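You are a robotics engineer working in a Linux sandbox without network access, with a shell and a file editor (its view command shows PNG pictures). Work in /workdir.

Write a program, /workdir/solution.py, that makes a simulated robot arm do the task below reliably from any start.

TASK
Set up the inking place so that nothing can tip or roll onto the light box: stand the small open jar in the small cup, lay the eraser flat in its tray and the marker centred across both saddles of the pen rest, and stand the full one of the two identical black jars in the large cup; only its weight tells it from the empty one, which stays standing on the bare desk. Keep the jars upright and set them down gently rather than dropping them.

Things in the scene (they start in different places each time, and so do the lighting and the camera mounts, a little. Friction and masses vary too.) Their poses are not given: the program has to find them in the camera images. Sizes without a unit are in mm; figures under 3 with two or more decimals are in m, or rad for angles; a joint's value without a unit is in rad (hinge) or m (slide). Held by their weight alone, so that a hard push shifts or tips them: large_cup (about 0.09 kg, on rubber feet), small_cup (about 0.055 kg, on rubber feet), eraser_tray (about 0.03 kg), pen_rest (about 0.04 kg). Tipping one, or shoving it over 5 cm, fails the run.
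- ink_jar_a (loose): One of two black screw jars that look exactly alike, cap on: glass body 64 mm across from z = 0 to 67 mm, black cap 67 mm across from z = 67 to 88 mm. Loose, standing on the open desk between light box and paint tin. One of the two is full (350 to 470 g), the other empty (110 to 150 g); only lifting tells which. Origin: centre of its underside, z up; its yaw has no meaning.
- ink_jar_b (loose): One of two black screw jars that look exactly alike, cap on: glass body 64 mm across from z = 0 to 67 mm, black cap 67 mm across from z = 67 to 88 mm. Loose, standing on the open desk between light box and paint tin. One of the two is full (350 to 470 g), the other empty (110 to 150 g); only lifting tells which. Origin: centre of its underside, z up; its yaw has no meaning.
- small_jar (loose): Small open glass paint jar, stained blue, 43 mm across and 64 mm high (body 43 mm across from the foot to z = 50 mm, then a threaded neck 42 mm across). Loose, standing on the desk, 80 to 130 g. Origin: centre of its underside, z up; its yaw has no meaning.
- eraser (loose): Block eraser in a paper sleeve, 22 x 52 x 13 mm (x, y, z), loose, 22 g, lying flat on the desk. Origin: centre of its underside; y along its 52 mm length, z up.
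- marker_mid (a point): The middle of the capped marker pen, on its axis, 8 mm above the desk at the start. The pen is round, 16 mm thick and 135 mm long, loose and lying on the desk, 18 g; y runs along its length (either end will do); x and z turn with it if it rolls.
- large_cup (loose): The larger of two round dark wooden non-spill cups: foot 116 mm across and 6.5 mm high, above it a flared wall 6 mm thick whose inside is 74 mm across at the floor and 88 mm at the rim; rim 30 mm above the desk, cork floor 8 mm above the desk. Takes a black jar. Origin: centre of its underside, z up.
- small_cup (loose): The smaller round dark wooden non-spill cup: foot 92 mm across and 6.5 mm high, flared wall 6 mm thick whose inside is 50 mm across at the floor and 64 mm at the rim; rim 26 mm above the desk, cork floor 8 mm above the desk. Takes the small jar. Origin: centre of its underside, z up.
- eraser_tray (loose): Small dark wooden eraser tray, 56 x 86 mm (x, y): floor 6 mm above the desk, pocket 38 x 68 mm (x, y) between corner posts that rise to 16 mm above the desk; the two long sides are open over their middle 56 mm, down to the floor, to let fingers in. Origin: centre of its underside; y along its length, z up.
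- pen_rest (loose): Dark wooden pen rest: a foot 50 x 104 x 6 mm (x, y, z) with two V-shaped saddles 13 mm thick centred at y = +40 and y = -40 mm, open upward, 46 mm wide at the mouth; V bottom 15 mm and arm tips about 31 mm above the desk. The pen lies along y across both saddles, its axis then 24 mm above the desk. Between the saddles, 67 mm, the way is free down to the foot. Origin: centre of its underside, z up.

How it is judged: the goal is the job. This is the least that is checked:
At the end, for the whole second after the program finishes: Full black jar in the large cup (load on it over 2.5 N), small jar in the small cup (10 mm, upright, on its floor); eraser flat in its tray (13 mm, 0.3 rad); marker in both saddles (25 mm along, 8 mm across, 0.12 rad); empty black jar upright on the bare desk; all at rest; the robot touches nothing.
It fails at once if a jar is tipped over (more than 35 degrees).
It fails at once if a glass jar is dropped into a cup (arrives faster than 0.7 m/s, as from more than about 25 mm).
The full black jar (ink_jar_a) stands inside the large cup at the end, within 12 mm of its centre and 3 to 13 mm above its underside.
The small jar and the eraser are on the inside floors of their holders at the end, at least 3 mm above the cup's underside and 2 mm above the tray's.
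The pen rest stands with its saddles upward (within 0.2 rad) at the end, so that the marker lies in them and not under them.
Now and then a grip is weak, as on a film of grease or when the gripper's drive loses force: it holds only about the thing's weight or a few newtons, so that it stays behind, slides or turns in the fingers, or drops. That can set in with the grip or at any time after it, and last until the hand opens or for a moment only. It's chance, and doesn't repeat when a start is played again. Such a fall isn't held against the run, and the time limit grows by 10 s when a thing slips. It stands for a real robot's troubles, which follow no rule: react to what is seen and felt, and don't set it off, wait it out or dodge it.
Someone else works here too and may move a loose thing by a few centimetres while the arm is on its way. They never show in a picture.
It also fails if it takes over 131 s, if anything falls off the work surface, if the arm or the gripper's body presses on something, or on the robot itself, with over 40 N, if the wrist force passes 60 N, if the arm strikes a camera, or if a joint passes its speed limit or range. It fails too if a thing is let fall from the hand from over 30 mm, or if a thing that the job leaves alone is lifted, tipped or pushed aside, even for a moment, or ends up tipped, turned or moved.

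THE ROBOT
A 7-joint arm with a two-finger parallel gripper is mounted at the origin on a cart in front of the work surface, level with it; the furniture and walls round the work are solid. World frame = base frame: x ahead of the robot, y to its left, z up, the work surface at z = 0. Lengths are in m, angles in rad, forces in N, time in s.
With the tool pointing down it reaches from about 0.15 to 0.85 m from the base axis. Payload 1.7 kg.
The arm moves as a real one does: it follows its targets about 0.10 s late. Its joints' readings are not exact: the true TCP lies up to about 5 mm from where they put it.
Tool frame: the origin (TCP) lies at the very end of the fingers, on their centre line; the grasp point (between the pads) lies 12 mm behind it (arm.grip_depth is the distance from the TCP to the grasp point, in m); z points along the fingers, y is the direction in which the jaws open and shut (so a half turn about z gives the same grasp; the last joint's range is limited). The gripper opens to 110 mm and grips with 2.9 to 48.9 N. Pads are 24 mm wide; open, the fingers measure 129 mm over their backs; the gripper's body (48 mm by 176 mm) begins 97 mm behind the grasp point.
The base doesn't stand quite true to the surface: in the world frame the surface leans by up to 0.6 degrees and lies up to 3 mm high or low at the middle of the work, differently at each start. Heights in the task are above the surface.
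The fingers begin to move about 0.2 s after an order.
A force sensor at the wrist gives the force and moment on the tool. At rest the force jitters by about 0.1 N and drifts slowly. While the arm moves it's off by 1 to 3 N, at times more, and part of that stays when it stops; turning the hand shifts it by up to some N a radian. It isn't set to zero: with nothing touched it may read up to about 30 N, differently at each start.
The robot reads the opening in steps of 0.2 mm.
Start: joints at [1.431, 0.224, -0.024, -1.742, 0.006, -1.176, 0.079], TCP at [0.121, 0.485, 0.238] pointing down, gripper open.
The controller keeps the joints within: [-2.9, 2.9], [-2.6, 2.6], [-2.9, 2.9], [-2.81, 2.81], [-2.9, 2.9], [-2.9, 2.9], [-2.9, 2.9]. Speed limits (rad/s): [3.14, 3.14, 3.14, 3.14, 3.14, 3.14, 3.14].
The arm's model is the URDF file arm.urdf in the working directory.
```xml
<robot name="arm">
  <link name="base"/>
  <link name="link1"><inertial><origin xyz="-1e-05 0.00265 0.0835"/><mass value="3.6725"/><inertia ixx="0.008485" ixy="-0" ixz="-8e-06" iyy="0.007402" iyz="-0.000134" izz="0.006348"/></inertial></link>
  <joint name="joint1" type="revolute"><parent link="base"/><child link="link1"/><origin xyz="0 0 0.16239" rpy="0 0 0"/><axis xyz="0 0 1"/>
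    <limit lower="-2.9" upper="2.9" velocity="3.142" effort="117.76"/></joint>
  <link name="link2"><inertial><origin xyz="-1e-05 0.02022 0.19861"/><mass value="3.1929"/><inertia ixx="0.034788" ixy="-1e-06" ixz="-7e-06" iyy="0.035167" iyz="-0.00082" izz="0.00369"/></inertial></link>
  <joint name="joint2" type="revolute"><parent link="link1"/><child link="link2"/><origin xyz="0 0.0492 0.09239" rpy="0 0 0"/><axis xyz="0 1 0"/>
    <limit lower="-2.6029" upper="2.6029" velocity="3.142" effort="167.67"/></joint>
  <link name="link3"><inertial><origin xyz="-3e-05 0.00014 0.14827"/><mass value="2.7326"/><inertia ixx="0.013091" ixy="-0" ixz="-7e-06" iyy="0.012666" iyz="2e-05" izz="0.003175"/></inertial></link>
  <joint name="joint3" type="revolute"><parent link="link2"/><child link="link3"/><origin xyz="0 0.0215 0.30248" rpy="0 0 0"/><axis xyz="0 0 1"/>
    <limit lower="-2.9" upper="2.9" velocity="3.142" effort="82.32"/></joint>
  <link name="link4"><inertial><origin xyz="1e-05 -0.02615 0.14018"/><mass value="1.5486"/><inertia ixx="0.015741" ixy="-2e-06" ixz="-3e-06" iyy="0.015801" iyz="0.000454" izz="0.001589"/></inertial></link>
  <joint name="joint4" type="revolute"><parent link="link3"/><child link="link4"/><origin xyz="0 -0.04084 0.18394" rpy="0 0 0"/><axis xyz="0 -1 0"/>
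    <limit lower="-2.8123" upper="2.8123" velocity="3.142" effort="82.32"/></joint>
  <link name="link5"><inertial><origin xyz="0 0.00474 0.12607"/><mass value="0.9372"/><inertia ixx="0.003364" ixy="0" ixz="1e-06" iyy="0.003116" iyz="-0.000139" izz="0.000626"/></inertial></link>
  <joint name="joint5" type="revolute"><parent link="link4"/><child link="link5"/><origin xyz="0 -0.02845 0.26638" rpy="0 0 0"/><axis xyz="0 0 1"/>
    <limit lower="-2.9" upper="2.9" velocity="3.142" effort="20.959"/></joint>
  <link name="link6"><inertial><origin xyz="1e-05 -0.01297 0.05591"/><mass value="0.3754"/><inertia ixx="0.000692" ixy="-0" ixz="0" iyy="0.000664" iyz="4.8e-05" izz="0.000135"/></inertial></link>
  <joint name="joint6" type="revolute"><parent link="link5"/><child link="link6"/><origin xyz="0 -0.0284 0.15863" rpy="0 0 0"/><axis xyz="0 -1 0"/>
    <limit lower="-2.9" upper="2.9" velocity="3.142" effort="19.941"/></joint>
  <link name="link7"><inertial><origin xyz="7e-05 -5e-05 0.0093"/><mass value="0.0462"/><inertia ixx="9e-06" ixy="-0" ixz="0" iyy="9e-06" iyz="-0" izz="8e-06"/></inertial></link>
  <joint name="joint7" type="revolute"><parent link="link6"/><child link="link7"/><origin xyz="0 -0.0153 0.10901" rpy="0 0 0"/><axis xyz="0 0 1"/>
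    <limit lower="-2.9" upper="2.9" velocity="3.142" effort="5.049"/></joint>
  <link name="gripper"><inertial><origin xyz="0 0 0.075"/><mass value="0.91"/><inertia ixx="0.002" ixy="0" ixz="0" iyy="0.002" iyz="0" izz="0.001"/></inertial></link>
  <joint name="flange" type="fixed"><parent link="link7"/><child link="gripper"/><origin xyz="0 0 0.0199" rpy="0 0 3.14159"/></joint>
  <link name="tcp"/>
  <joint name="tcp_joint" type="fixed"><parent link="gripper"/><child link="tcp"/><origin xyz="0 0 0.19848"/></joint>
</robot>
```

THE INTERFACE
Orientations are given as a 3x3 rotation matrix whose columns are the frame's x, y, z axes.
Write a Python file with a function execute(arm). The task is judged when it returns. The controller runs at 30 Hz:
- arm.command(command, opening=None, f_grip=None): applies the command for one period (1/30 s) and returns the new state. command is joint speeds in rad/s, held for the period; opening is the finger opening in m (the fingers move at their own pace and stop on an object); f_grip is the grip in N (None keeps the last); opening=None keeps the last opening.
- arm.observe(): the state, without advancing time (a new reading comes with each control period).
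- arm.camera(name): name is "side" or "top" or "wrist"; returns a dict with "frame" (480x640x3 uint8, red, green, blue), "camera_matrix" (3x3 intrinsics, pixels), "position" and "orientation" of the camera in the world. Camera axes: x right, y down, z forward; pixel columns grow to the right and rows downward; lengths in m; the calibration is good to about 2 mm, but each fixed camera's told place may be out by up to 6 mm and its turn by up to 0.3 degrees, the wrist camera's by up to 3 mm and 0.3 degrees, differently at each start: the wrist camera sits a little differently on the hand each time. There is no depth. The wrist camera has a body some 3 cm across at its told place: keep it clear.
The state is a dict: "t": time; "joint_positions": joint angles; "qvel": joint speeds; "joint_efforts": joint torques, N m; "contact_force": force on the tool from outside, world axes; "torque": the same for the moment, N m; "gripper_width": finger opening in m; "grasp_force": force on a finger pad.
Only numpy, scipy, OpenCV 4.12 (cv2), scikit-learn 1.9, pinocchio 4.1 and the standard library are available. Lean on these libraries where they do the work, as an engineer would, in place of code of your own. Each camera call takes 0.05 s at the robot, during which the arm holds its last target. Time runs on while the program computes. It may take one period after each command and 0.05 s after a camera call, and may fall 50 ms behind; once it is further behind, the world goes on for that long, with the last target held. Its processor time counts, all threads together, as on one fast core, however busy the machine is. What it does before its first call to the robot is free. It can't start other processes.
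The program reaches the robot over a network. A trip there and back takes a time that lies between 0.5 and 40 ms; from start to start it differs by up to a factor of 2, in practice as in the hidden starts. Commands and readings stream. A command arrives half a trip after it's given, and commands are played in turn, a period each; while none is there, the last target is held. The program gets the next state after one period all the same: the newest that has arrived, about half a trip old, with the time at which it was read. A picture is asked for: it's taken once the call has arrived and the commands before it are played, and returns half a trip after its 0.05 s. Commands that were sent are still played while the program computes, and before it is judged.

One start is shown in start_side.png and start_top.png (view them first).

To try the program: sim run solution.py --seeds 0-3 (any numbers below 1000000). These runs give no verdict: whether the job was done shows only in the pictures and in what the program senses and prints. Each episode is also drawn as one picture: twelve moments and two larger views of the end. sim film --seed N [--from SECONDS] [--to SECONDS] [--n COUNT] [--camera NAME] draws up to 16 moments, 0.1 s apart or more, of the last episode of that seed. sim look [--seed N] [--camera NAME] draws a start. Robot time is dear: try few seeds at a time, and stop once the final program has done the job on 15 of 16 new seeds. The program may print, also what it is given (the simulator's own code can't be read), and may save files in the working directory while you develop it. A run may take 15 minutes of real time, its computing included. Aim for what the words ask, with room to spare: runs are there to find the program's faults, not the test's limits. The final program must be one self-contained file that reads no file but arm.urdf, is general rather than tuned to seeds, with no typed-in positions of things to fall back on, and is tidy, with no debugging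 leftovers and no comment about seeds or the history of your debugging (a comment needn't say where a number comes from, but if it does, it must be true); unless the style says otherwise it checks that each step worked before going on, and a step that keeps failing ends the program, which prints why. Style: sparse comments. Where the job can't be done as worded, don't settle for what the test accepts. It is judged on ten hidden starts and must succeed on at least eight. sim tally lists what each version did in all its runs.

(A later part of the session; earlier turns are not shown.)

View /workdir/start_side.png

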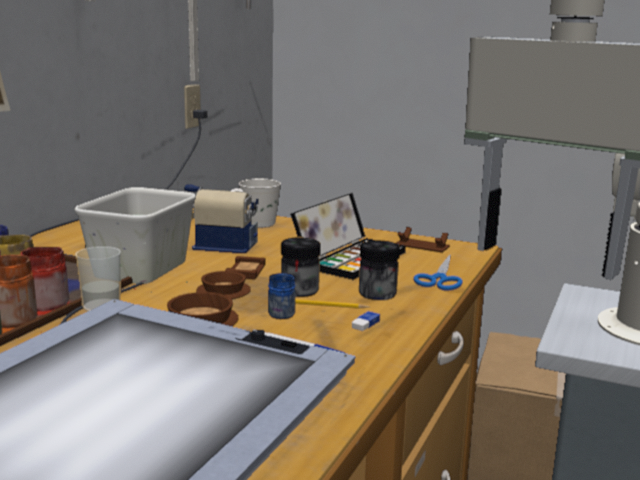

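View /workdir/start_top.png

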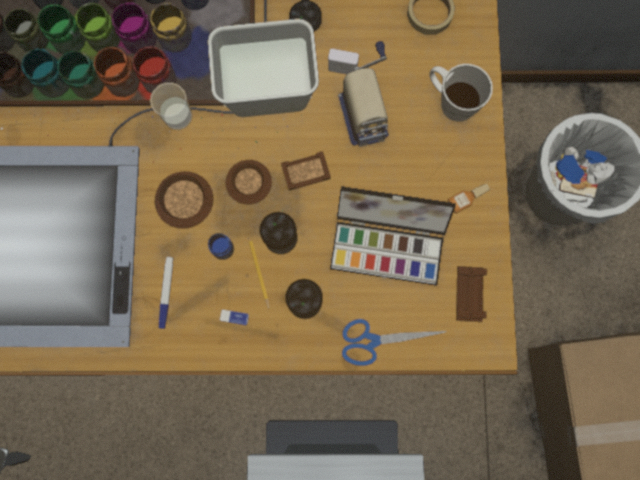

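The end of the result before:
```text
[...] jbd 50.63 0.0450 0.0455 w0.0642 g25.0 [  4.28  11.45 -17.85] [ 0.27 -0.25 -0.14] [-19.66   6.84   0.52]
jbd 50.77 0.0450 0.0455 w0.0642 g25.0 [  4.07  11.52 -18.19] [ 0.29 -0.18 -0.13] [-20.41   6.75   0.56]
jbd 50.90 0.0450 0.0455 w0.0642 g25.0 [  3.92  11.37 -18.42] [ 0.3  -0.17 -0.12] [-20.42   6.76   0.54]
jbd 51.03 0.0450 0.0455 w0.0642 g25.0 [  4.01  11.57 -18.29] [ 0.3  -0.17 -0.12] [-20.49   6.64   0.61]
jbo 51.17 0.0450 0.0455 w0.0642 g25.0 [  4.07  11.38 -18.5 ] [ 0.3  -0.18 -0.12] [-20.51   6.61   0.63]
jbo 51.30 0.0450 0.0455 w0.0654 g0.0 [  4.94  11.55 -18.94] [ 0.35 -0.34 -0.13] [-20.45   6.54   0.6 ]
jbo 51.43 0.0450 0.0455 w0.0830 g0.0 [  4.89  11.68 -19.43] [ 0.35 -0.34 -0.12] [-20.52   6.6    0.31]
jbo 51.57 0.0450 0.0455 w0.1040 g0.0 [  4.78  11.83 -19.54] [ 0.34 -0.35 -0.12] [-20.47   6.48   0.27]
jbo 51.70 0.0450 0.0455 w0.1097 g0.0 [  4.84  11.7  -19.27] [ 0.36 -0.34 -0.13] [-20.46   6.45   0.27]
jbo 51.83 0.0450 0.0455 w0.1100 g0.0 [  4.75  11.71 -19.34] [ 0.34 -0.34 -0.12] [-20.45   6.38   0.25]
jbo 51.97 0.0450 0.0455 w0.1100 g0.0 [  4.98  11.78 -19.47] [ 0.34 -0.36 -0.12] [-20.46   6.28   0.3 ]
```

```bash
cd /workdir; cat > probe3.py <<'E'
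import pickle,time
def execute(arm):
    pickle.dump(dict({n:arm.camera(n) for n in('top','side','wrist')},s=arm.observe()),open('d/s_%d.pkl'%int(time.time()*1000),'wb'))
E
sim run probe3.py --seeds 1-8 | tail -3
cat > v3.py <<'E'
import pickle,cv2,numpy as np
L,P=pickle.load(open('d/p2.pkl','rb'))
W=[p for p in P if p['name']=='wrist']
def z(i,x,y,w,h,s): return cv2.resize(W[i]['frame'][y:y+h,x:x+w,::-1],None,fx=s,fy=s,interpolation=cv2.INTER_CUBIC)
a=np.hstack([z(2,50,40,240,160,3),z(10,200,140,240,160,3)])
b=np.hstack([z(6,180,150,240,160,3),z(0,180,120,240,180,3)[:480]])
c=np.hstack([z(4,0,270,240,210,3),z(4,400,270,240,210,3)])
cv2.imwrite('t.png',np.clip(np.vstack([a,b,c])*1.4,0,255).astype('uint8'))
cv2.imwrite('t2.png',np.hstack([cv2.resize(P[1]['frame'][120:360,40:400,::-1],None,fx=3,fy=3),cv2.resize(P[0]['frame'][0:240,140:440,::-1],None,fx=3,fy=3)]))
E
python v3.py
```

View /workdir/t.png

View /workdir/t2.png

```text
seed 8: ran (1.47 s)
  peaks (forces smoothed over 0.04 s; joint_speed as a share of its limit): {'wrist_N': 0.02, 'joint_speed': 0.0}
8 run
```

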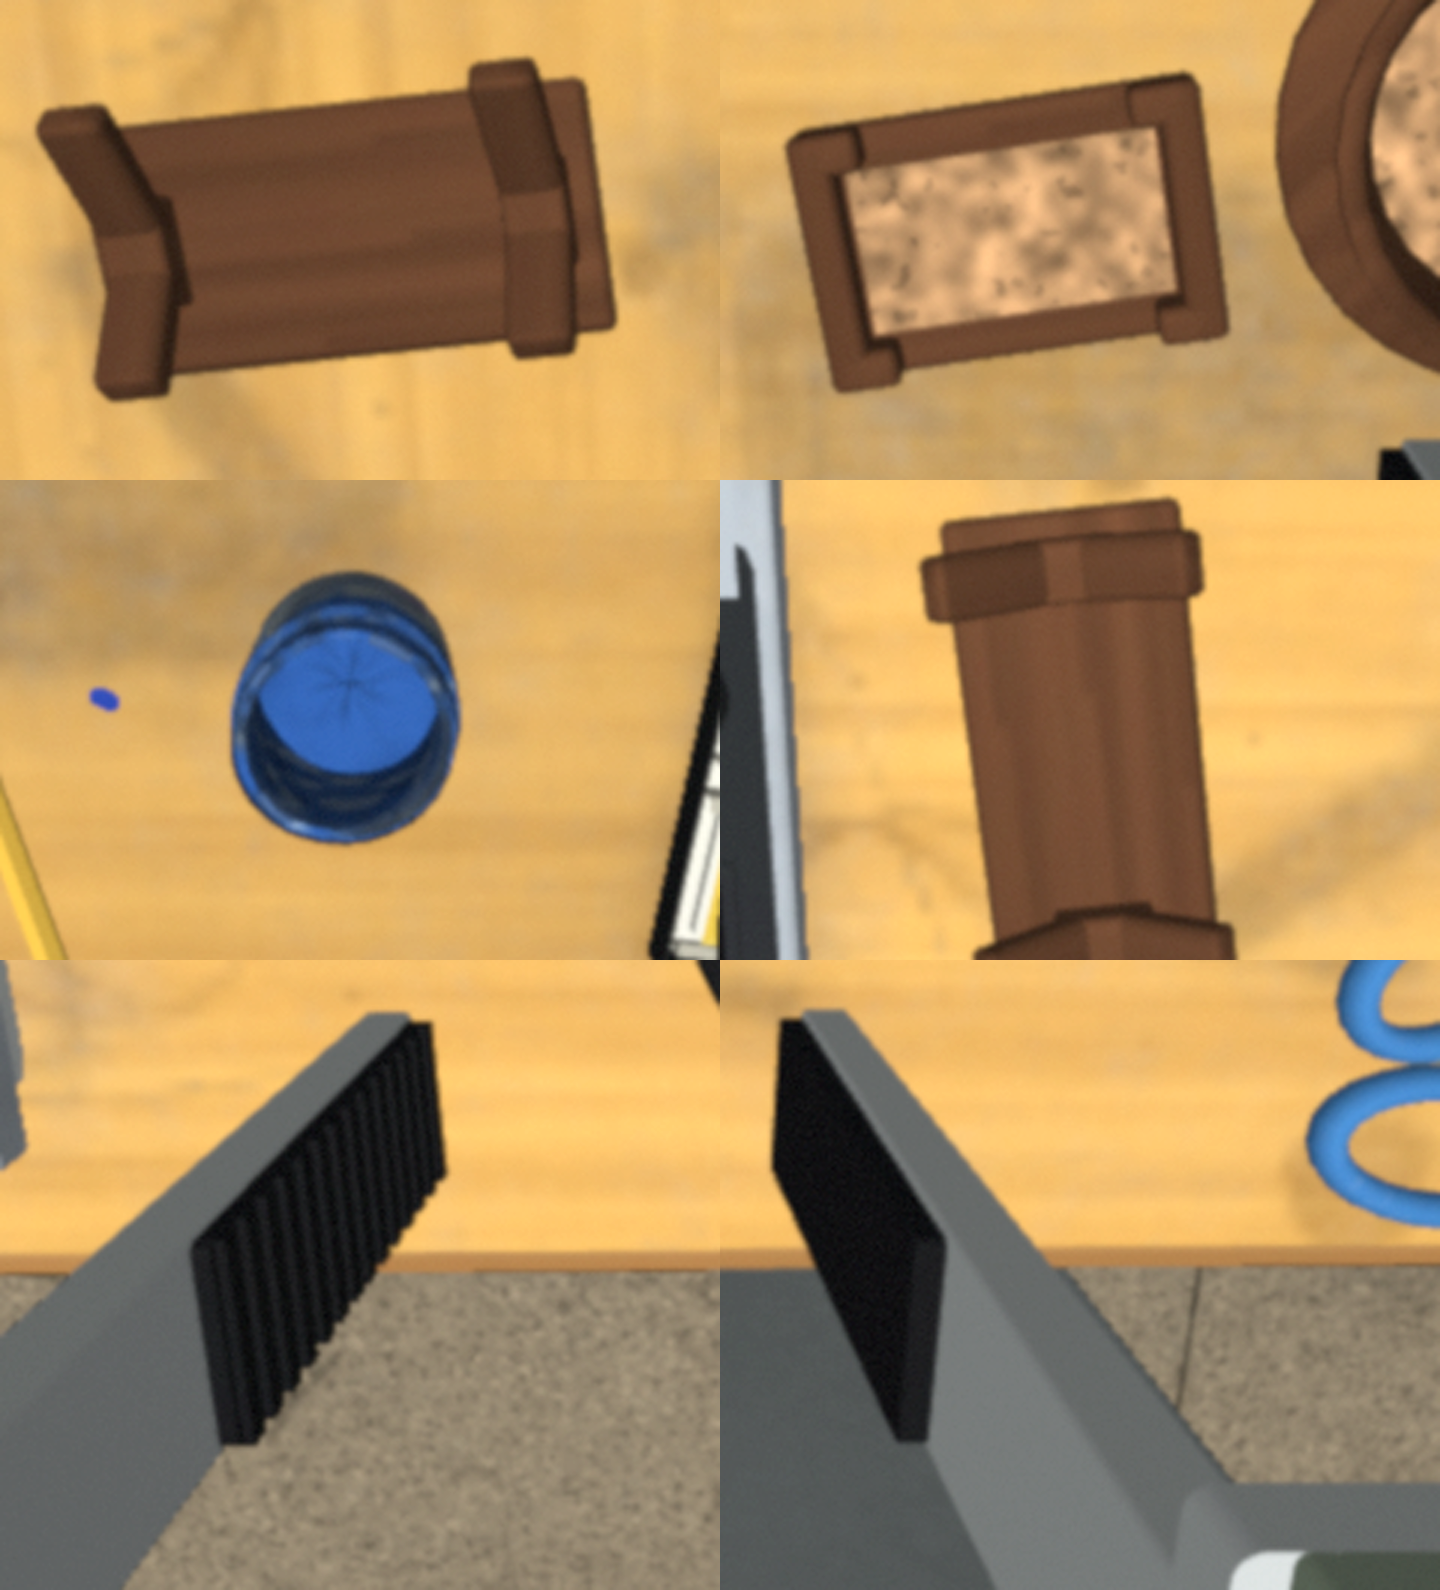

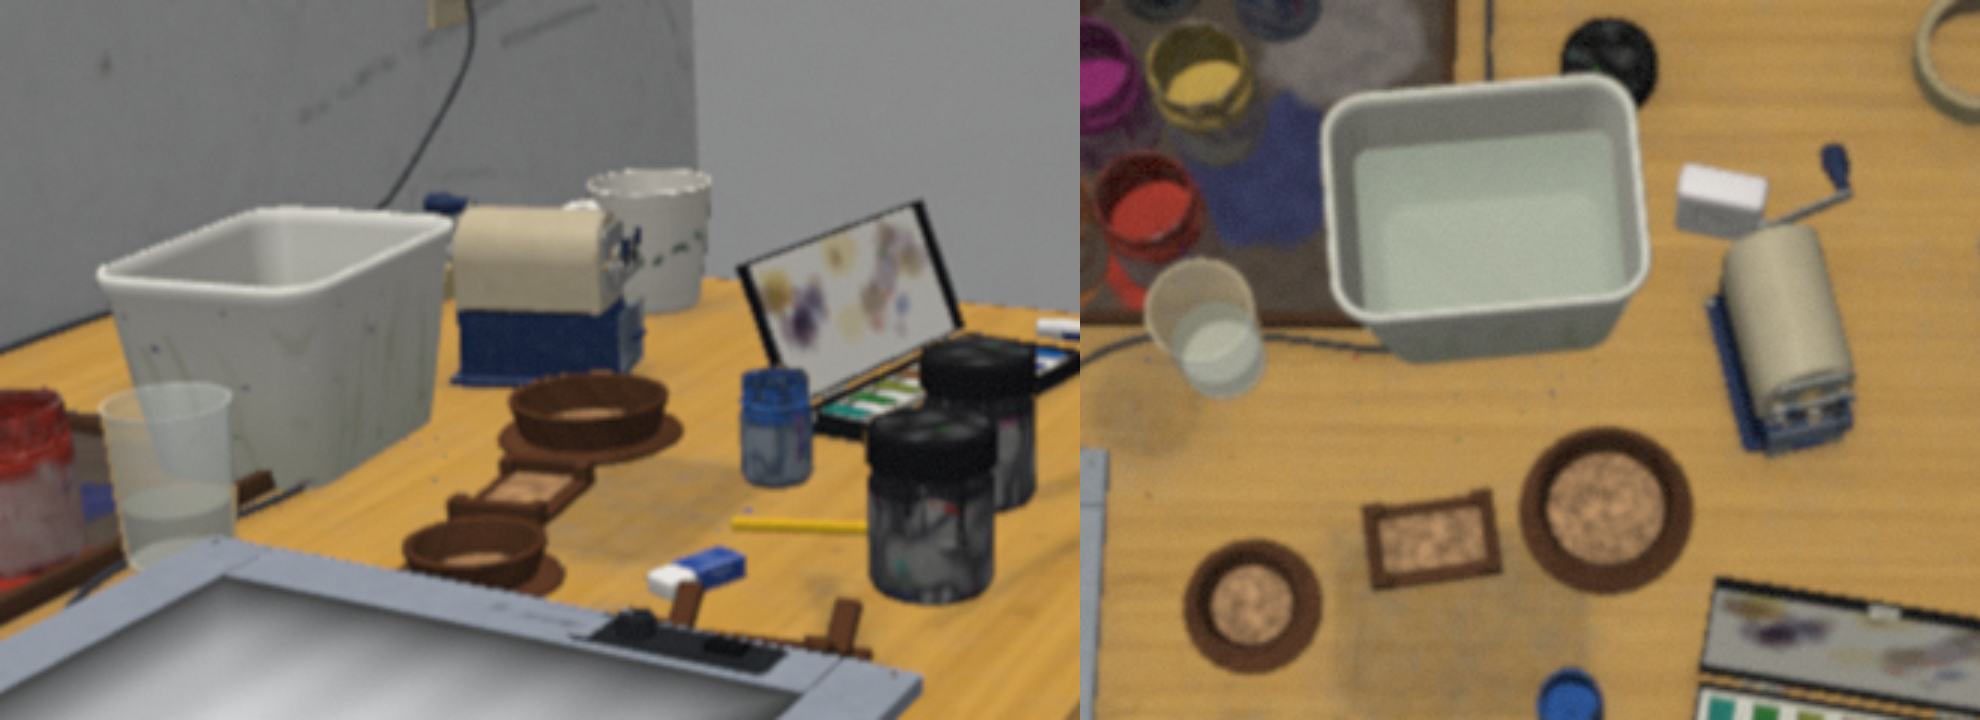

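```bash
cd /workdir; cat > v4.py <<'E'
import pickle,cv2,numpy as np,glob
np.set_printoptions(precision=4,suppress=True,linewidth=200)
L,P=pickle.load(open('d/p2.pkl','rb'))
top,side=P[0],P[1]
def tri(a,b):
    A=np.zeros((3,3));B=np.zeros(3)
    for c,uv in((top,a),(side,b)):
        d=c['orientation']@np.linalg.solve(c['camera_matrix'],[*uv,1]);d/=np.linalg.norm(d);M=np.eye(3)-np.outer(d,d);A+=M;B+=M@c['position']
    return np.linalg.solve(A,B)
T=lambda x,y:(140+(x-1080)/3,y/3); S=lambda x,y:(40+x/3,120+y/3)
print('tub',tri(T(1350,312),S(300,293)),tri(T(1635,290),S(450,220)))
print('sharp',tri(T(1805,375),S(600,208)))
print('lid',tri(T(1718,578),S(742,268)))
print('box',tri(T(1105,452),S(215,538)))
for f in sorted(glob.glob('d/s_*')):
    o=pickle.load(open(f,'rb')); w=o['wrist']
    import pinocchio as pin
    m=pin.buildModelFromUrdf('arm.urdf'); d=m.createData(); pin.framesForwardKinematics(m,d,o['s']['joint_positions']); Tt=d.oMf[m.getFrameId('tcp')]
    print(Tt.rotation.T@(w['position']-Tt.translation),(Tt.rotation.T@w['orientation'])[:,2],w['camera_matrix'][[0,0,1],[0,2,2]],o['top']['position'],np.median(o['top']['frame'][290:340,380:440].reshape(-1,3),0),o['s']['t'])
E
python v4.py
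```

```text
tub [0.7908 0.2082 0.1173] [0.8061 0.034  0.1183]
sharp [ 0.7568 -0.0701  0.1068]
lid [ 0.629  -0.0176  0.091 ]
box [0.7254 0.3736 0.0407]
[ 0.0787  0.0144 -0.1781] [-0.2634 -0.0017  0.9647] [471.0669 313.3035 238.7358] [0.2916 0.0267 1.3439] [181. 142.  81.] 0.175
[ 0.0787  0.0144 -0.1781] [-0.2634 -0.0017  0.9647] [471.0669 313.3035 238.7358] [0.3144 0.0392 1.3269] [177. 143.  78.] 0.1667
[ 0.0787  0.0144 -0.1781] [-0.2634 -0.0017  0.9647] [471.0669 313.3035 238.7358] [0.3131 0.04   1.3259] [163. 131.  75.] 0.1667
[ 0.0787  0.0144 -0.1781] [-0.2634 -0.0017  0.9647] [471.0669 313.3035 238.7358] [0.2873 0.0216 1.3528] [185.  144.   80.5] 0.175
[ 0.0787  0.0144 -0.1781] [-0.2634 -0.0017  0.9647] [471.0669 313.3035 238.7358] [0.2789 0.0257 1.3521] [161. 133.  77.] 0.175
[ 0.0787  0.0144 -0.1781] [-0.2634 -0.0017  0.9647] [471.0669 313.3035 238.7358] [0.2979 0.038  1.3209] [167. 133.  76.] 0.1667
[ 0.0787  0.0144 -0.1781] [-0.2634 -0.0017  0.9647] [471.0669 313.3035 238.7358] [0.2962 0.017  1.3544] [159. 129.  76.] 0.1833
[ 0.0787  0.0144 -0.1781] [-0.2634 -0.0017  0.9647] [471.0669 313.3035 238.7358] [0.2836 0.0451 1.3447] [169. 139.  78.] 0.1667
```

```bash
cd /workdir; cat > vis.py <<'E'
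import cv2
import numpy as np
import pinocchio as pin
from dataclasses import dataclass
from scipy.optimize import least_squares

cv2.setNumThreads(1)

DESK, WOOD, BLACK, BLUE, WHITE, OTHER, HIDDEN = (1 << i for i in range(7))


# ---------------------------------------------------------------- shapes (m)

def ring(radius, z, count=24):
    a = np.arange(count) * 2 * np.pi / count
    return np.c_[radius * np.cos(a), radius * np.sin(a), np.full(count, z)]


def lathe(*profile):
    return np.vstack([ring(radius, z, 32) for radius, z in profile])


def grid(xs, ys, zs):
    return np.array([(x, y, z) for x in xs for y in ys for z in zs], float)


def both(value):
    return -value, value


def rod(*profile):
    """Round rod along x, lying on z = 0; the profile is (radius, x) pairs."""
    return lathe(*profile)[:, ::-1] + (0, 0, max(radius for radius, _ in profile))


def frame_points(half_x, half_y, z):
    return np.vstack([grid(np.linspace(-half_x, half_x, 7), both(half_y), [z]),
                      grid(both(half_x), [0], [z])])


@dataclass
class Shape:
    """Origin at the centre of the underside, x along the length."""
    parts: list      # convex point sets
    colour: int      # labels just inside the outline
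    marks: list      # (points, labels expected there)
    size: tuple      # length, width, height
    turn: float = 0  # yaw period; 0 for round things


def cup(foot, floor, rim, height):
    return Shape([lathe((foot, 0), (foot, .0065)), lathe((floor + .006, .0065), (rim + .006, height))], WOOD,
                 [(ring(foot - .006, .0065), WOOD), (ring(rim, height, 12), WOOD),
                  (ring(floor - .008, .008, 12), DESK | OTHER), (ring(foot + .008, 0), DESK)],
                 (2 * foot, 2 * foot, height))


def saddle_arm(x, side):
    return np.vstack([grid((x - .0065, x + .0065), [side * y], [z])
                      for y, z in ((0, .006), (0, .015), (.023, .031), (.028, .024), (.006, .006))])


INK_JAR = Shape([lathe((.030, 0), (.032, .003), (.032, .067)), lathe((.0335, .067), (.0335, .087), (.0325, .088))],
                BLACK, [(ring(.028, .088), BLACK), (ring(.012, .088, 8), BLACK), (ring(.024, .01, 12), BLACK),
                        (ring(.050, .05), DESK | WOOD)], (.067, .067, .088))
SMALL_JAR = Shape([lathe((.020, 0), (.0215, .002), (.0215, .05), (.021, .064))], BLUE | BLACK,
                  [(ring(.017, .064, 16), BLUE | BLACK), (ring(.009, .05, 12), BLUE),
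                   (ring(.015, .01, 8), BLUE | BLACK), (ring(.034, .035), DESK | WOOD)], (.043, .043, .064))
ERASER = Shape([grid(both(.026), both(.011), (0, .013))], BLUE | WHITE,
               [(grid((.015, .021), (-.006, 0, .006), [.013]), WHITE),
                (grid((-.021, -.012, -.004, .003), both(.006), [.013]), BLUE),
                (frame_points(.033, .018, .006), DESK | WOOD)], (.052, .022, .013), 2 * np.pi)
MARKER = Shape([rod((.0065, -.0675), (.008, -.026), (.008, .055), (.0068, .0675))], BLUE | WHITE,
               [(grid(np.linspace(-.018, .062, 9), both(.003), [.012]), WHITE),
                (grid(np.linspace(-.062, -.032, 5), both(.003), [.012]), BLUE),
                (frame_points(.075, .016, .008), DESK | WOOD)], (.135, .016, .016), 2 * np.pi)
LARGE_CUP = cup(.058, .037, .044, .030)
SMALL_CUP = cup(.046, .025, .032, .026)
TRAY = Shape([grid(both(.043), both(.028), (0, .006))]
             + [grid((s * .028, s * .043), both(.028), (0, .016)) for s in both(1)], WOOD,
             [(frame_points(.039, .024, .008), WOOD),
              (grid((-.026, -.01, .01, .026), both(.011), [.006]), DESK | OTHER),
              (frame_points(.052, .036, .004), DESK)], (.086, .056, .016), np.pi)
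PEN_REST = Shape([grid(both(.052), both(.025), (0, .006))] + [saddle_arm(x, s) for x in both(.04) for s in both(1)],
                 WOOD, [(grid(np.linspace(-.046, .046, 7), (-.019, 0, .019), [.006]), WOOD),
                        (frame_points(.062, .037, .008), DESK)], (.104, .056, .031), np.pi)


def pads(opening):
    return [grid(both(.012), (s * opening / 2, s * (opening / 2 + .0035)), (0, .060)) for s in both(1)]


def fingers(opening):
    half = opening / 2
    blades = [np.vstack([grid(both(.014), (s * half, s * (half + .0095)), [0]),
                         grid(both(.014), (s * half, s * (half + .018)), [.1])]) for s in both(1)]
    return blades + [grid(both(.022), (s * half, s * (half + .05)), (.082, .11)) for s in both(1)]


def rotation(yaw, pitch=0.):
    return pin.rpy.rpyToMatrix(0., float(pitch), float(yaw))


def posed(points, pose):
    """A pose is x, y, z, yaw, pitch."""
    return points @ rotation(*pose[3:]).T + pose[:3]


def wrap(angle, period=2 * np.pi):
    return (angle + period / 2) % period - period / 2


# ---------------------------------------------------------------- vision

def classify(frame):
    """Colour label of every pixel, with brightness taken relative to the desk."""
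    hsv = cv2.cvtColor(frame, cv2.COLOR_RGB2HSV)
    sample = hsv[::6, ::6].reshape(-1, 3)
    warm = sample[(sample[:, 0] > 14) & (sample[:, 0] < 24) & (sample[:, 1] > 110) & (sample[:, 2] > 70)]
    hue, _, level = np.median(warm, axis=0) if len(warm) > 50 else (19, 0, 170)
    labels = np.full(frame.shape[:2], OTHER, np.uint8)
    for label, low, high in ((BLACK, (0, 0, 0), (180, 255, .17 * level)),
                             (BLACK, (0, 0, 0), (180, 75, .64 * level)),
                             (WHITE, (0, 0, .64 * level), (180, 62, 255)),
                             (WOOD, (2, 76, .17 * level), (hue - 2, 210, .66 * level)),
                             (DESK, (hue - 6, 76, .66 * level), (hue + 2, 185, 255)),
                             (BLUE, (90, 63, .2 * level), (130, 255, 255))):
        labels[cv2.inRange(hsv, tuple(map(float, low)), tuple(map(float, high))) > 0] = label
    return labels


class View:
    """One picture, with its camera placed in some frame (the world or the hand)."""

    def __init__(self, frame, labels, matrix, position, orientation):
        self.frame, self.labels, self.matrix = frame, labels, matrix
        self.position, self.orientation = position, orientation

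    def homogeneous(self, points):
        return (points - self.position) @ (self.orientation @ self.matrix.T)

    def project(self, points):
        h = self.homogeneous(points)
        return h[..., :2] / h[..., 2:]

    def on_plane(self, pixels, z):
        rays = np.c_[pixels, np.ones(len(pixels))] @ np.linalg.inv(self.matrix).T @ self.orientation.T
        return self.position + rays * ((z - self.position[2]) / rays[:, 2:])

    def label_at(self, pixels):
        return cv2.remap(self.labels, pixels.astype(np.float32), None, cv2.INTER_NEAREST,
                         borderMode=cv2.BORDER_CONSTANT, borderValue=HIDDEN)

    def hide(self, parts):
        """A copy with the given convex solids blanked out."""
        mask = np.zeros_like(self.labels)
        for part in parts:
            hull = cv2.convexHull(np.rint(self.project(part)).astype(np.int32))
            cv2.fillConvexPoly(mask, hull, 1)
            cv2.polylines(mask, [hull], True, 1, 5)
        labels = np.where(mask > 0, np.uint8(HIDDEN), self.labels)
        return View(self.frame, labels, self.matrix, self.position, self.orientation)

    def outline(self, shape, pose, count=140):
        """Model points on the silhouette, their pixels and outward normals."""
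        hulls = []
        for part in shape.parts:
            pixels = self.project(posed(part, pose))
            order = cv2.convexHull(pixels.astype(np.float32), returnPoints=False).ravel()
            sides = np.roll(pixels[order], -1, axis=0) - pixels[order]
            lengths = np.linalg.norm(sides, axis=1) + 1e-9
            hulls.append((part[order], pixels[order], sides[:, ::-1] * (1, -1) / lengths[:, None], lengths))
        step = max(h[3].sum() for h in hulls) / count
        points, normals = [], []
        for corners, _, outward, lengths in hulls:
            ends = np.cumsum(lengths)
            s = np.arange(step / 2, ends[-1], step)
            i = np.searchsorted(ends, s)
            back = ((ends[i] - s) / lengths[i])[:, None]
            points.append(back * corners[i] + (1 - back) * corners[(i + 1) % len(corners)])
            normals.append(outward[i])
        points, normals = np.vstack(points), np.vstack(normals)
        pixels = self.project(posed(points, pose))
        keep = np.ones(len(points), bool)
        for _, corners, outward, _ in hulls:
            keep &= ((pixels + normals) @ outward.T - (corners * outward).sum(1)).max(1) > 0
        return points[keep], pixels[keep], normals[keep]

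    def edges(self, pixels, normals, colour, reach):
        """Offset along each normal to where the colour ends (NaN if nowhere), and which points are in sight."""
        steps = np.arange(-reach - 3, reach + 4)
        line = (pixels[:, None] + steps[:, None] * normals[:, None]).astype(np.float32)
        labels = self.label_at(line)
        profile = cv2.remap(self.frame, line, None, cv2.INTER_LINEAR).astype(float)
        slope = np.linalg.norm(profile[:, 2:] - profile[:, :-2], axis=2)
        left, mid, right = slope[:, 1:-3], slope[:, 2:-2], slope[:, 3:-1]
        inner, outer = labels[:, :-6], labels[:, 6:]
        valid = ((mid >= left) & (mid > right) & (mid > 12) & (inner & colour > 0) & (outer & (colour | HIDDEN) == 0))
        merit = valid * np.minimum(mid, 50) / (1 + (steps[3:-3] / reach) ** 2)
        pick = np.arange(len(pixels)), merit.argmax(1)
        fine = (right - left)[pick] / (2 * (2 * mid - left - right)[pick] + 1e-9)
        offsets = np.where(valid[pick], steps[3:-3][pick[1]] + fine, np.nan)
        return offsets, (labels[:, reach:reach + 7] != HIDDEN).all(1)

    def fit(self, shape, pose, sigma, reaches):
        """Fits the silhouette, with a prior of width sigma about the pose.

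        Returns the pose, the share of the visible outline that matches, and the share that is visible."""
        start, pose, sigma = np.array(pose, float), np.array(pose, float), np.asarray(sigma, float)
        free = np.flatnonzero(sigma)
        nudges = np.eye(5)[free] * sigma * 1e-3
        for reach in reaches:
            points, pixels, normals = self.outline(shape, pose)
            offsets, _ = self.edges(pixels, normals, shape.colour, reach)
            found = np.isfinite(offsets)
            if found.sum() < 12:
                break
            slopes = np.array([((self.project(posed(points, pose + n)) - pixels) * normals).sum(1) * 1e3
                               for n in nudges]).T
            a = np.vstack([slopes[found], np.eye(len(free))])
            b = np.r_[offsets[found], (start - pose)[free] / sigma[free]]
            step = least_squares(lambda x: a @ x - b, np.zeros(len(free)), jac=lambda x: a.copy(),
                                 loss='cauchy', f_scale=reach / 4, max_nfev=12).x
            pose[free] += step * sigma[free]
        return (pose, *self.match(shape, pose))

    def match(self, shape, pose):
        _, pixels, normals = self.outline(shape, pose)
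        offsets, visible = self.edges(pixels, normals, shape.colour, 3)
        return (np.abs(offsets[visible]) < 1.8).sum() / max(visible.sum(), 1), visible.mean()

    def likeness(self, shape, centres, yaw):
        """How well the colours at each centre agree with the shape's marks, 0 to 1."""
        shares = []
        for points, colour in shape.marks:
            labels = self.label_at(self.project(centres[:, None] + points @ rotation(yaw).T))
            seen = (labels != HIDDEN).sum(1)
            shares.append(((labels & colour > 0).sum(1) + .3) / (seen + .6))
        return np.prod(shares, axis=0) ** (1 / len(shares))

    def candidates(self, shape, centres, count):
        """The best poses, well apart, among the given centres."""
        yaws = np.arange(0, shape.turn, np.pi / 16) if shape.turn else [0.]
        scores = np.array([self.likeness(shape, centres, yaw) for yaw in yaws])
        poses = []
        while len(poses) < count and scores.max() > .55:
            i, j = np.unravel_index(scores.argmax(), scores.shape)
            poses.append(np.r_[centres[j], yaws[i], 0])
            scores[:, np.linalg.norm(centres - centres[j], axis=1) < .03] = 0
        return poses
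E
cat > t1.py <<'E'
import pickle,glob,time
from vis import *
np.set_printoptions(precision=4,suppress=True,linewidth=200)
L,P=pickle.load(open('d/p2.pkl','rb'))
S=[pickle.load(open(f,'rb')) for f in sorted(glob.glob('d/s_*'))]
pal=np.zeros((256,3),'uint8'); pal[DESK]=(80,170,220);pal[WOOD]=(20,50,120);pal[BLUE]=(255,0,0);pal[WHITE]=255;pal[OTHER]=(0,200,0);pal[HIDDEN]=(255,0,255)
W=[p for p in P if p['name']=='wrist']
fr=[S[i]['top']['frame'] for i in(0,4,6)]+[W[i]['frame'] for i in(1,2,6,10,12,17)]
t=time.process_time();a=[pal[classify(f)] for f in fr];print((time.process_time()-t)/9)
cv2.imwrite('t.png',np.vstack([np.hstack(a[3*i:3*i+3]) for i in range(3)]))
E
python t1.py
```

View /workdir/t.png

```text
0.011690987777777773
```

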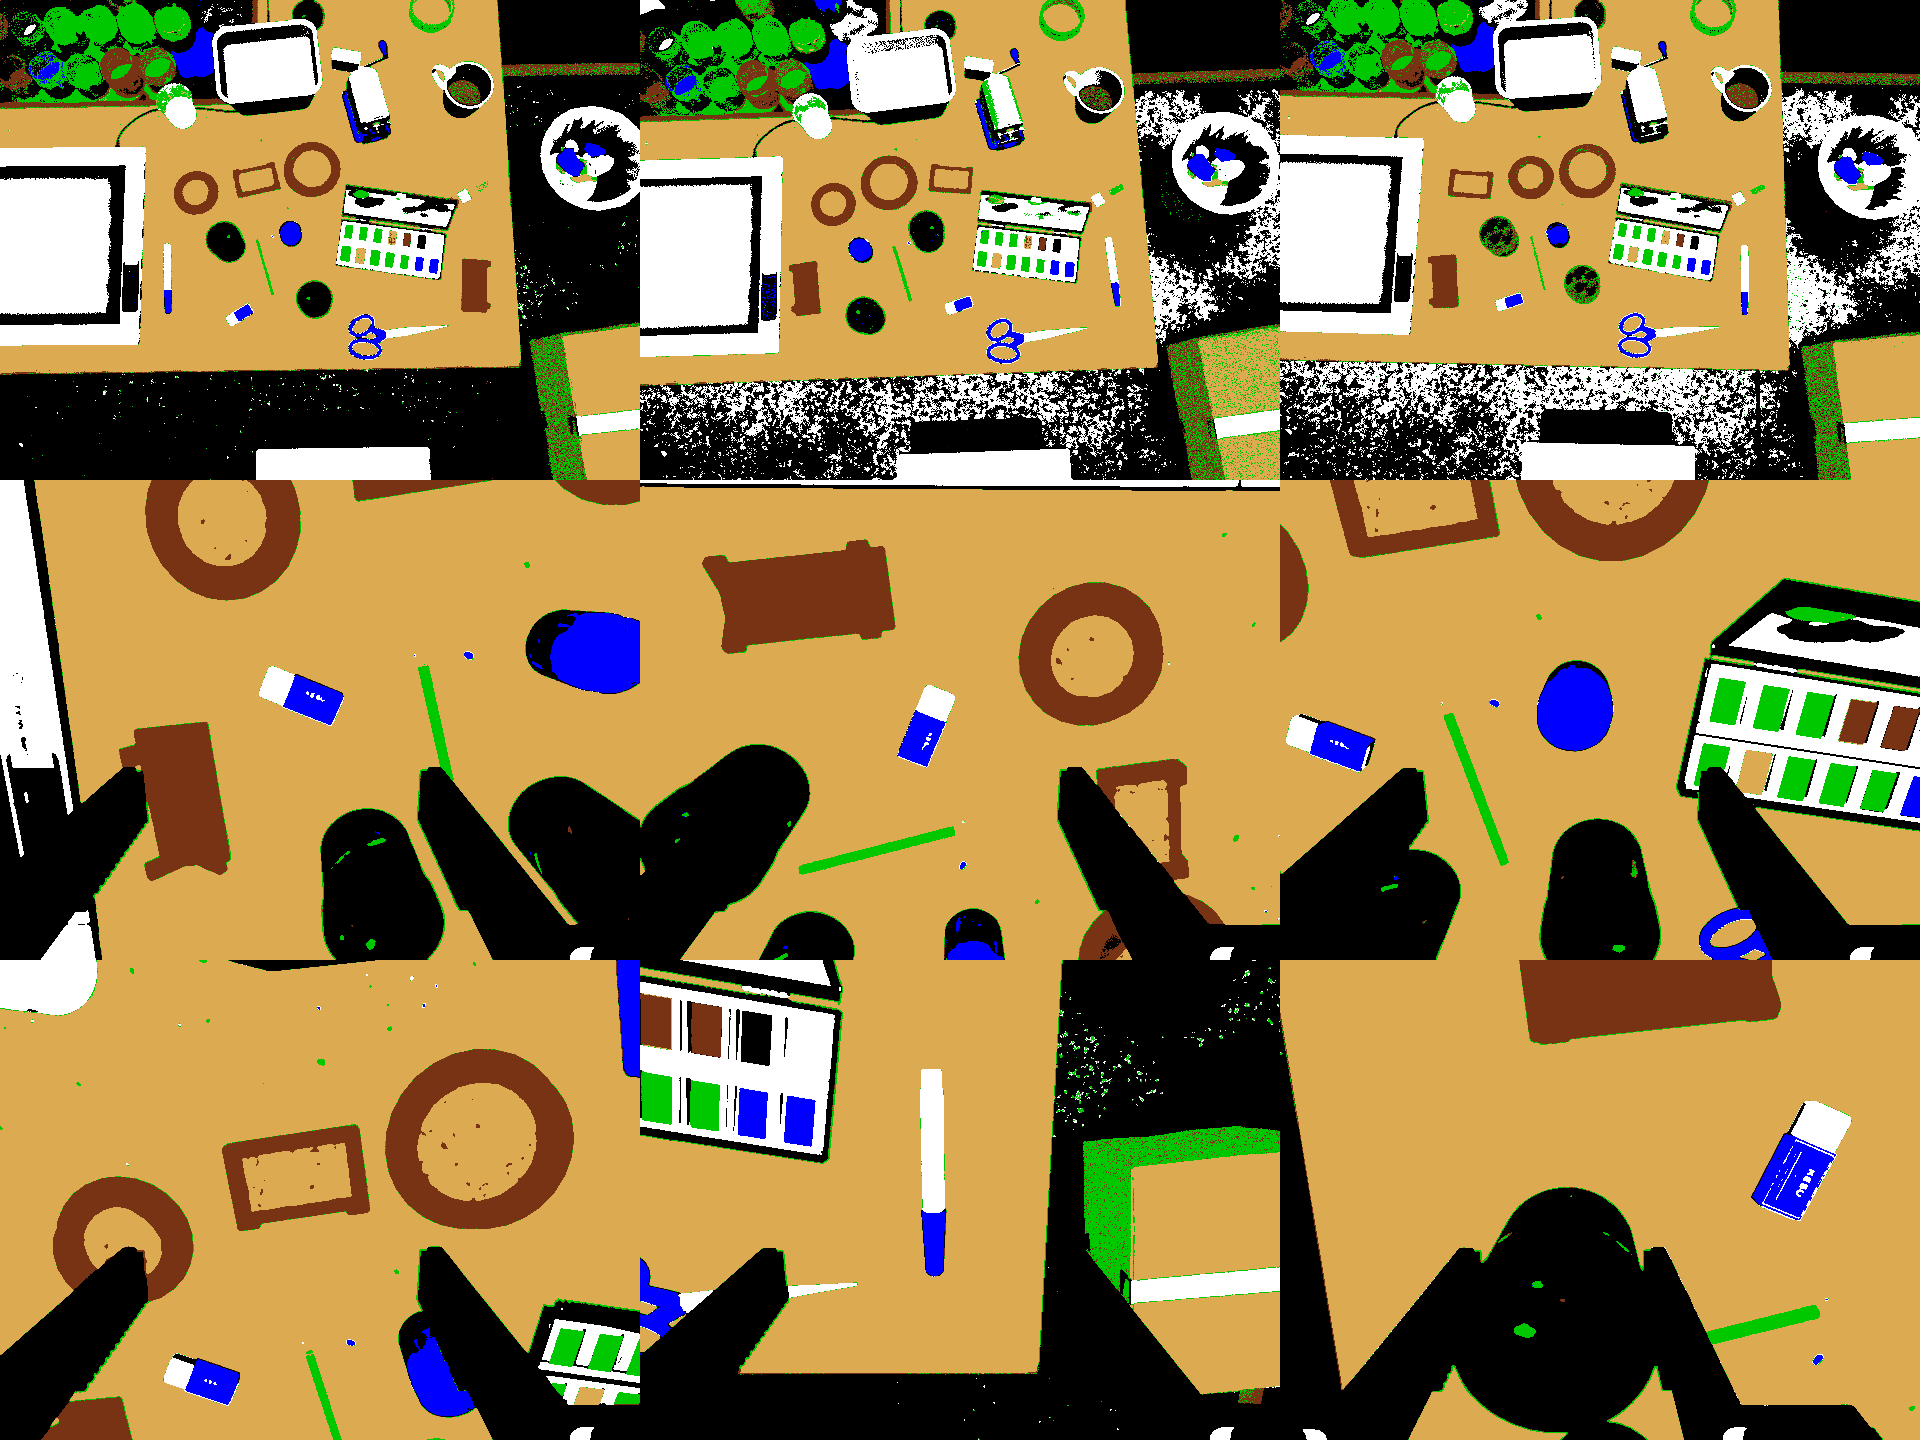

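```bash
cd /workdir; python - <<'E'
s=open('vis.py').read()
s=s.replace("""(BLACK, (0, 0, 0), (180, 255, .17 * level)),
""","""(BLACK, (0, 0, 0), (180, 255, .2 * level)),
                             (BLACK, (0, 0, 0), (180, 115, .48 * level)),
""").replace("(WOOD, (2, 76, .17 * level), (hue - 2, 210, .66 * level))","(WOOD, (3, 85, .16 * level), (hue - 4, 210, .66 * level))")
s=s.replace("(0, .013))], BLUE | WHITE,","(0, .013))], BLUE | WHITE | BLACK,").replace("(.0068, .0675))], BLUE | WHITE,","(.0068, .0675))], BLUE | WHITE | BLACK,")
open('vis.py','w').write(s)
E
cat > t2.py <<'E'
import pickle,glob,time
from vis import *
np.set_printoptions(precision=4,suppress=True,linewidth=200)
L,P=pickle.load(open('d/p2.pkl','rb'))
S=[pickle.load(open(f,'rb')) for f in sorted(glob.glob('d/s_*'))]
SH=dict(ink=INK_JAR,sj=SMALL_JAR,er=ERASER,mk=MARKER,lc=LARGE_CUP,sc=SMALL_CUP,tray=TRAY,rest=PEN_REST)
def V(c): return View(c['frame'],classify(c['frame']),c['camera_matrix'],c['position'],c['orientation'])
for c in [P[0]]+[s['top'] for s in S]:
    v=V(c); t=time.process_time(); out=[];res={}
    G=grid(np.arange(.15,.8,.005),np.arange(-.5,.5,.005),[0])
    for k,sh in SH.items():
        ok=np.ones(len(G),bool)
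        for pts,col in sh.marks[:0]: pass
        if sh in(LARGE_CUP,) and 0: pass
        cen=G[v.likeness(sh,G,0)>0.0] if not sh.turn else G
        if sh.turn:
            lab=v.label_at(v.project(G[:,None]+np.r_[ring(.024 if k=='tray' else .008,.008,8)]))
            cen=G[((lab&(sh.colour&~BLACK))>0).sum(1)>=2]
            lab=v.label_at(v.project(cen[:,None]+ring(sh.size[0]/2+.012,0,16)))
            cen=cen[(lab==DESK).mean(1)>.4]
        r=[]
        for p in v.candidates(sh,cen,4):
            q,m,vis=v.fit(sh,p,[.01,.01,0,.2*bool(sh.turn),0],(4,3))
            r.append((round(m,2),round(v.likeness(sh,q[None,:3],q[3])[0],2))); res.setdefault(k,[]).append(q)
        out.append(k+' '+' '.join('%.2f/%.2f'%x for x in r))
    print('%.2f'%(time.process_time()-t),' | '.join(out))
    if c is P[0]: R0=res
pickle.dump(R0,open('d/r0.pkl','wb'))
W=[p for p in P if p['name']=='wrist']
ims=[]
for i,c in enumerate(W[:18]):
    v=V(c); yaw=np.arctan2(c['R'][1,0],c['R'][0,0]); hp=np.r_[c['p'],yaw,0]
    v=v.hide([posed(f,hp) for f in fingers(c['w'])]); im=c['frame'][...,::-1].copy(); im[v.labels==HIDDEN]//=2
    for k,sh in SH.items():
        for p in R0[k][:2 if k=='ink' else 1]:
            u=v.project(p[:3])
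            if not(40<u[0]<600 and 40<u[1]<440): continue
            t=time.process_time();q,m,vis=v.fit(sh,p,[.01,.01,.01,.2*bool(sh.turn),0],(16,8,4,3))
            if vis>.6: print(i,k,q,'%.2f %.2f %.2f %.3fs'%(m,vis,v.likeness(sh,q[None,:3],q[3])[0],time.process_time()-t))
            for x in v.outline(sh,q)[1]: cv2.circle(im,(int(round(x[0])),int(round(x[1]))),0,(0,255,0))
    ims.append(im)
a=[ims[i] for i in(1,2,6,10,12,17)]
cv2.imwrite('t.png',np.vstack([np.hstack(a[3*i:3*i+3]) for i in range(2)]))
E
python t2.py > o.txt; head -9 o.txt; tail -n +10 o.txt | sort -k2,2 -s
```

View /workdir/t.png

```text
Traceback (most recent call last):
  File "/workdir/t2.py", line 14, in <module>
    if sh in(LARGE_CUP,) and 0: pass
       ^^^^^^^^^^^^^^^^^
  File "<string>", line 15, in __eq__
ValueError: operands could not be broadcast together with shapes (64,3) (96,3)
```

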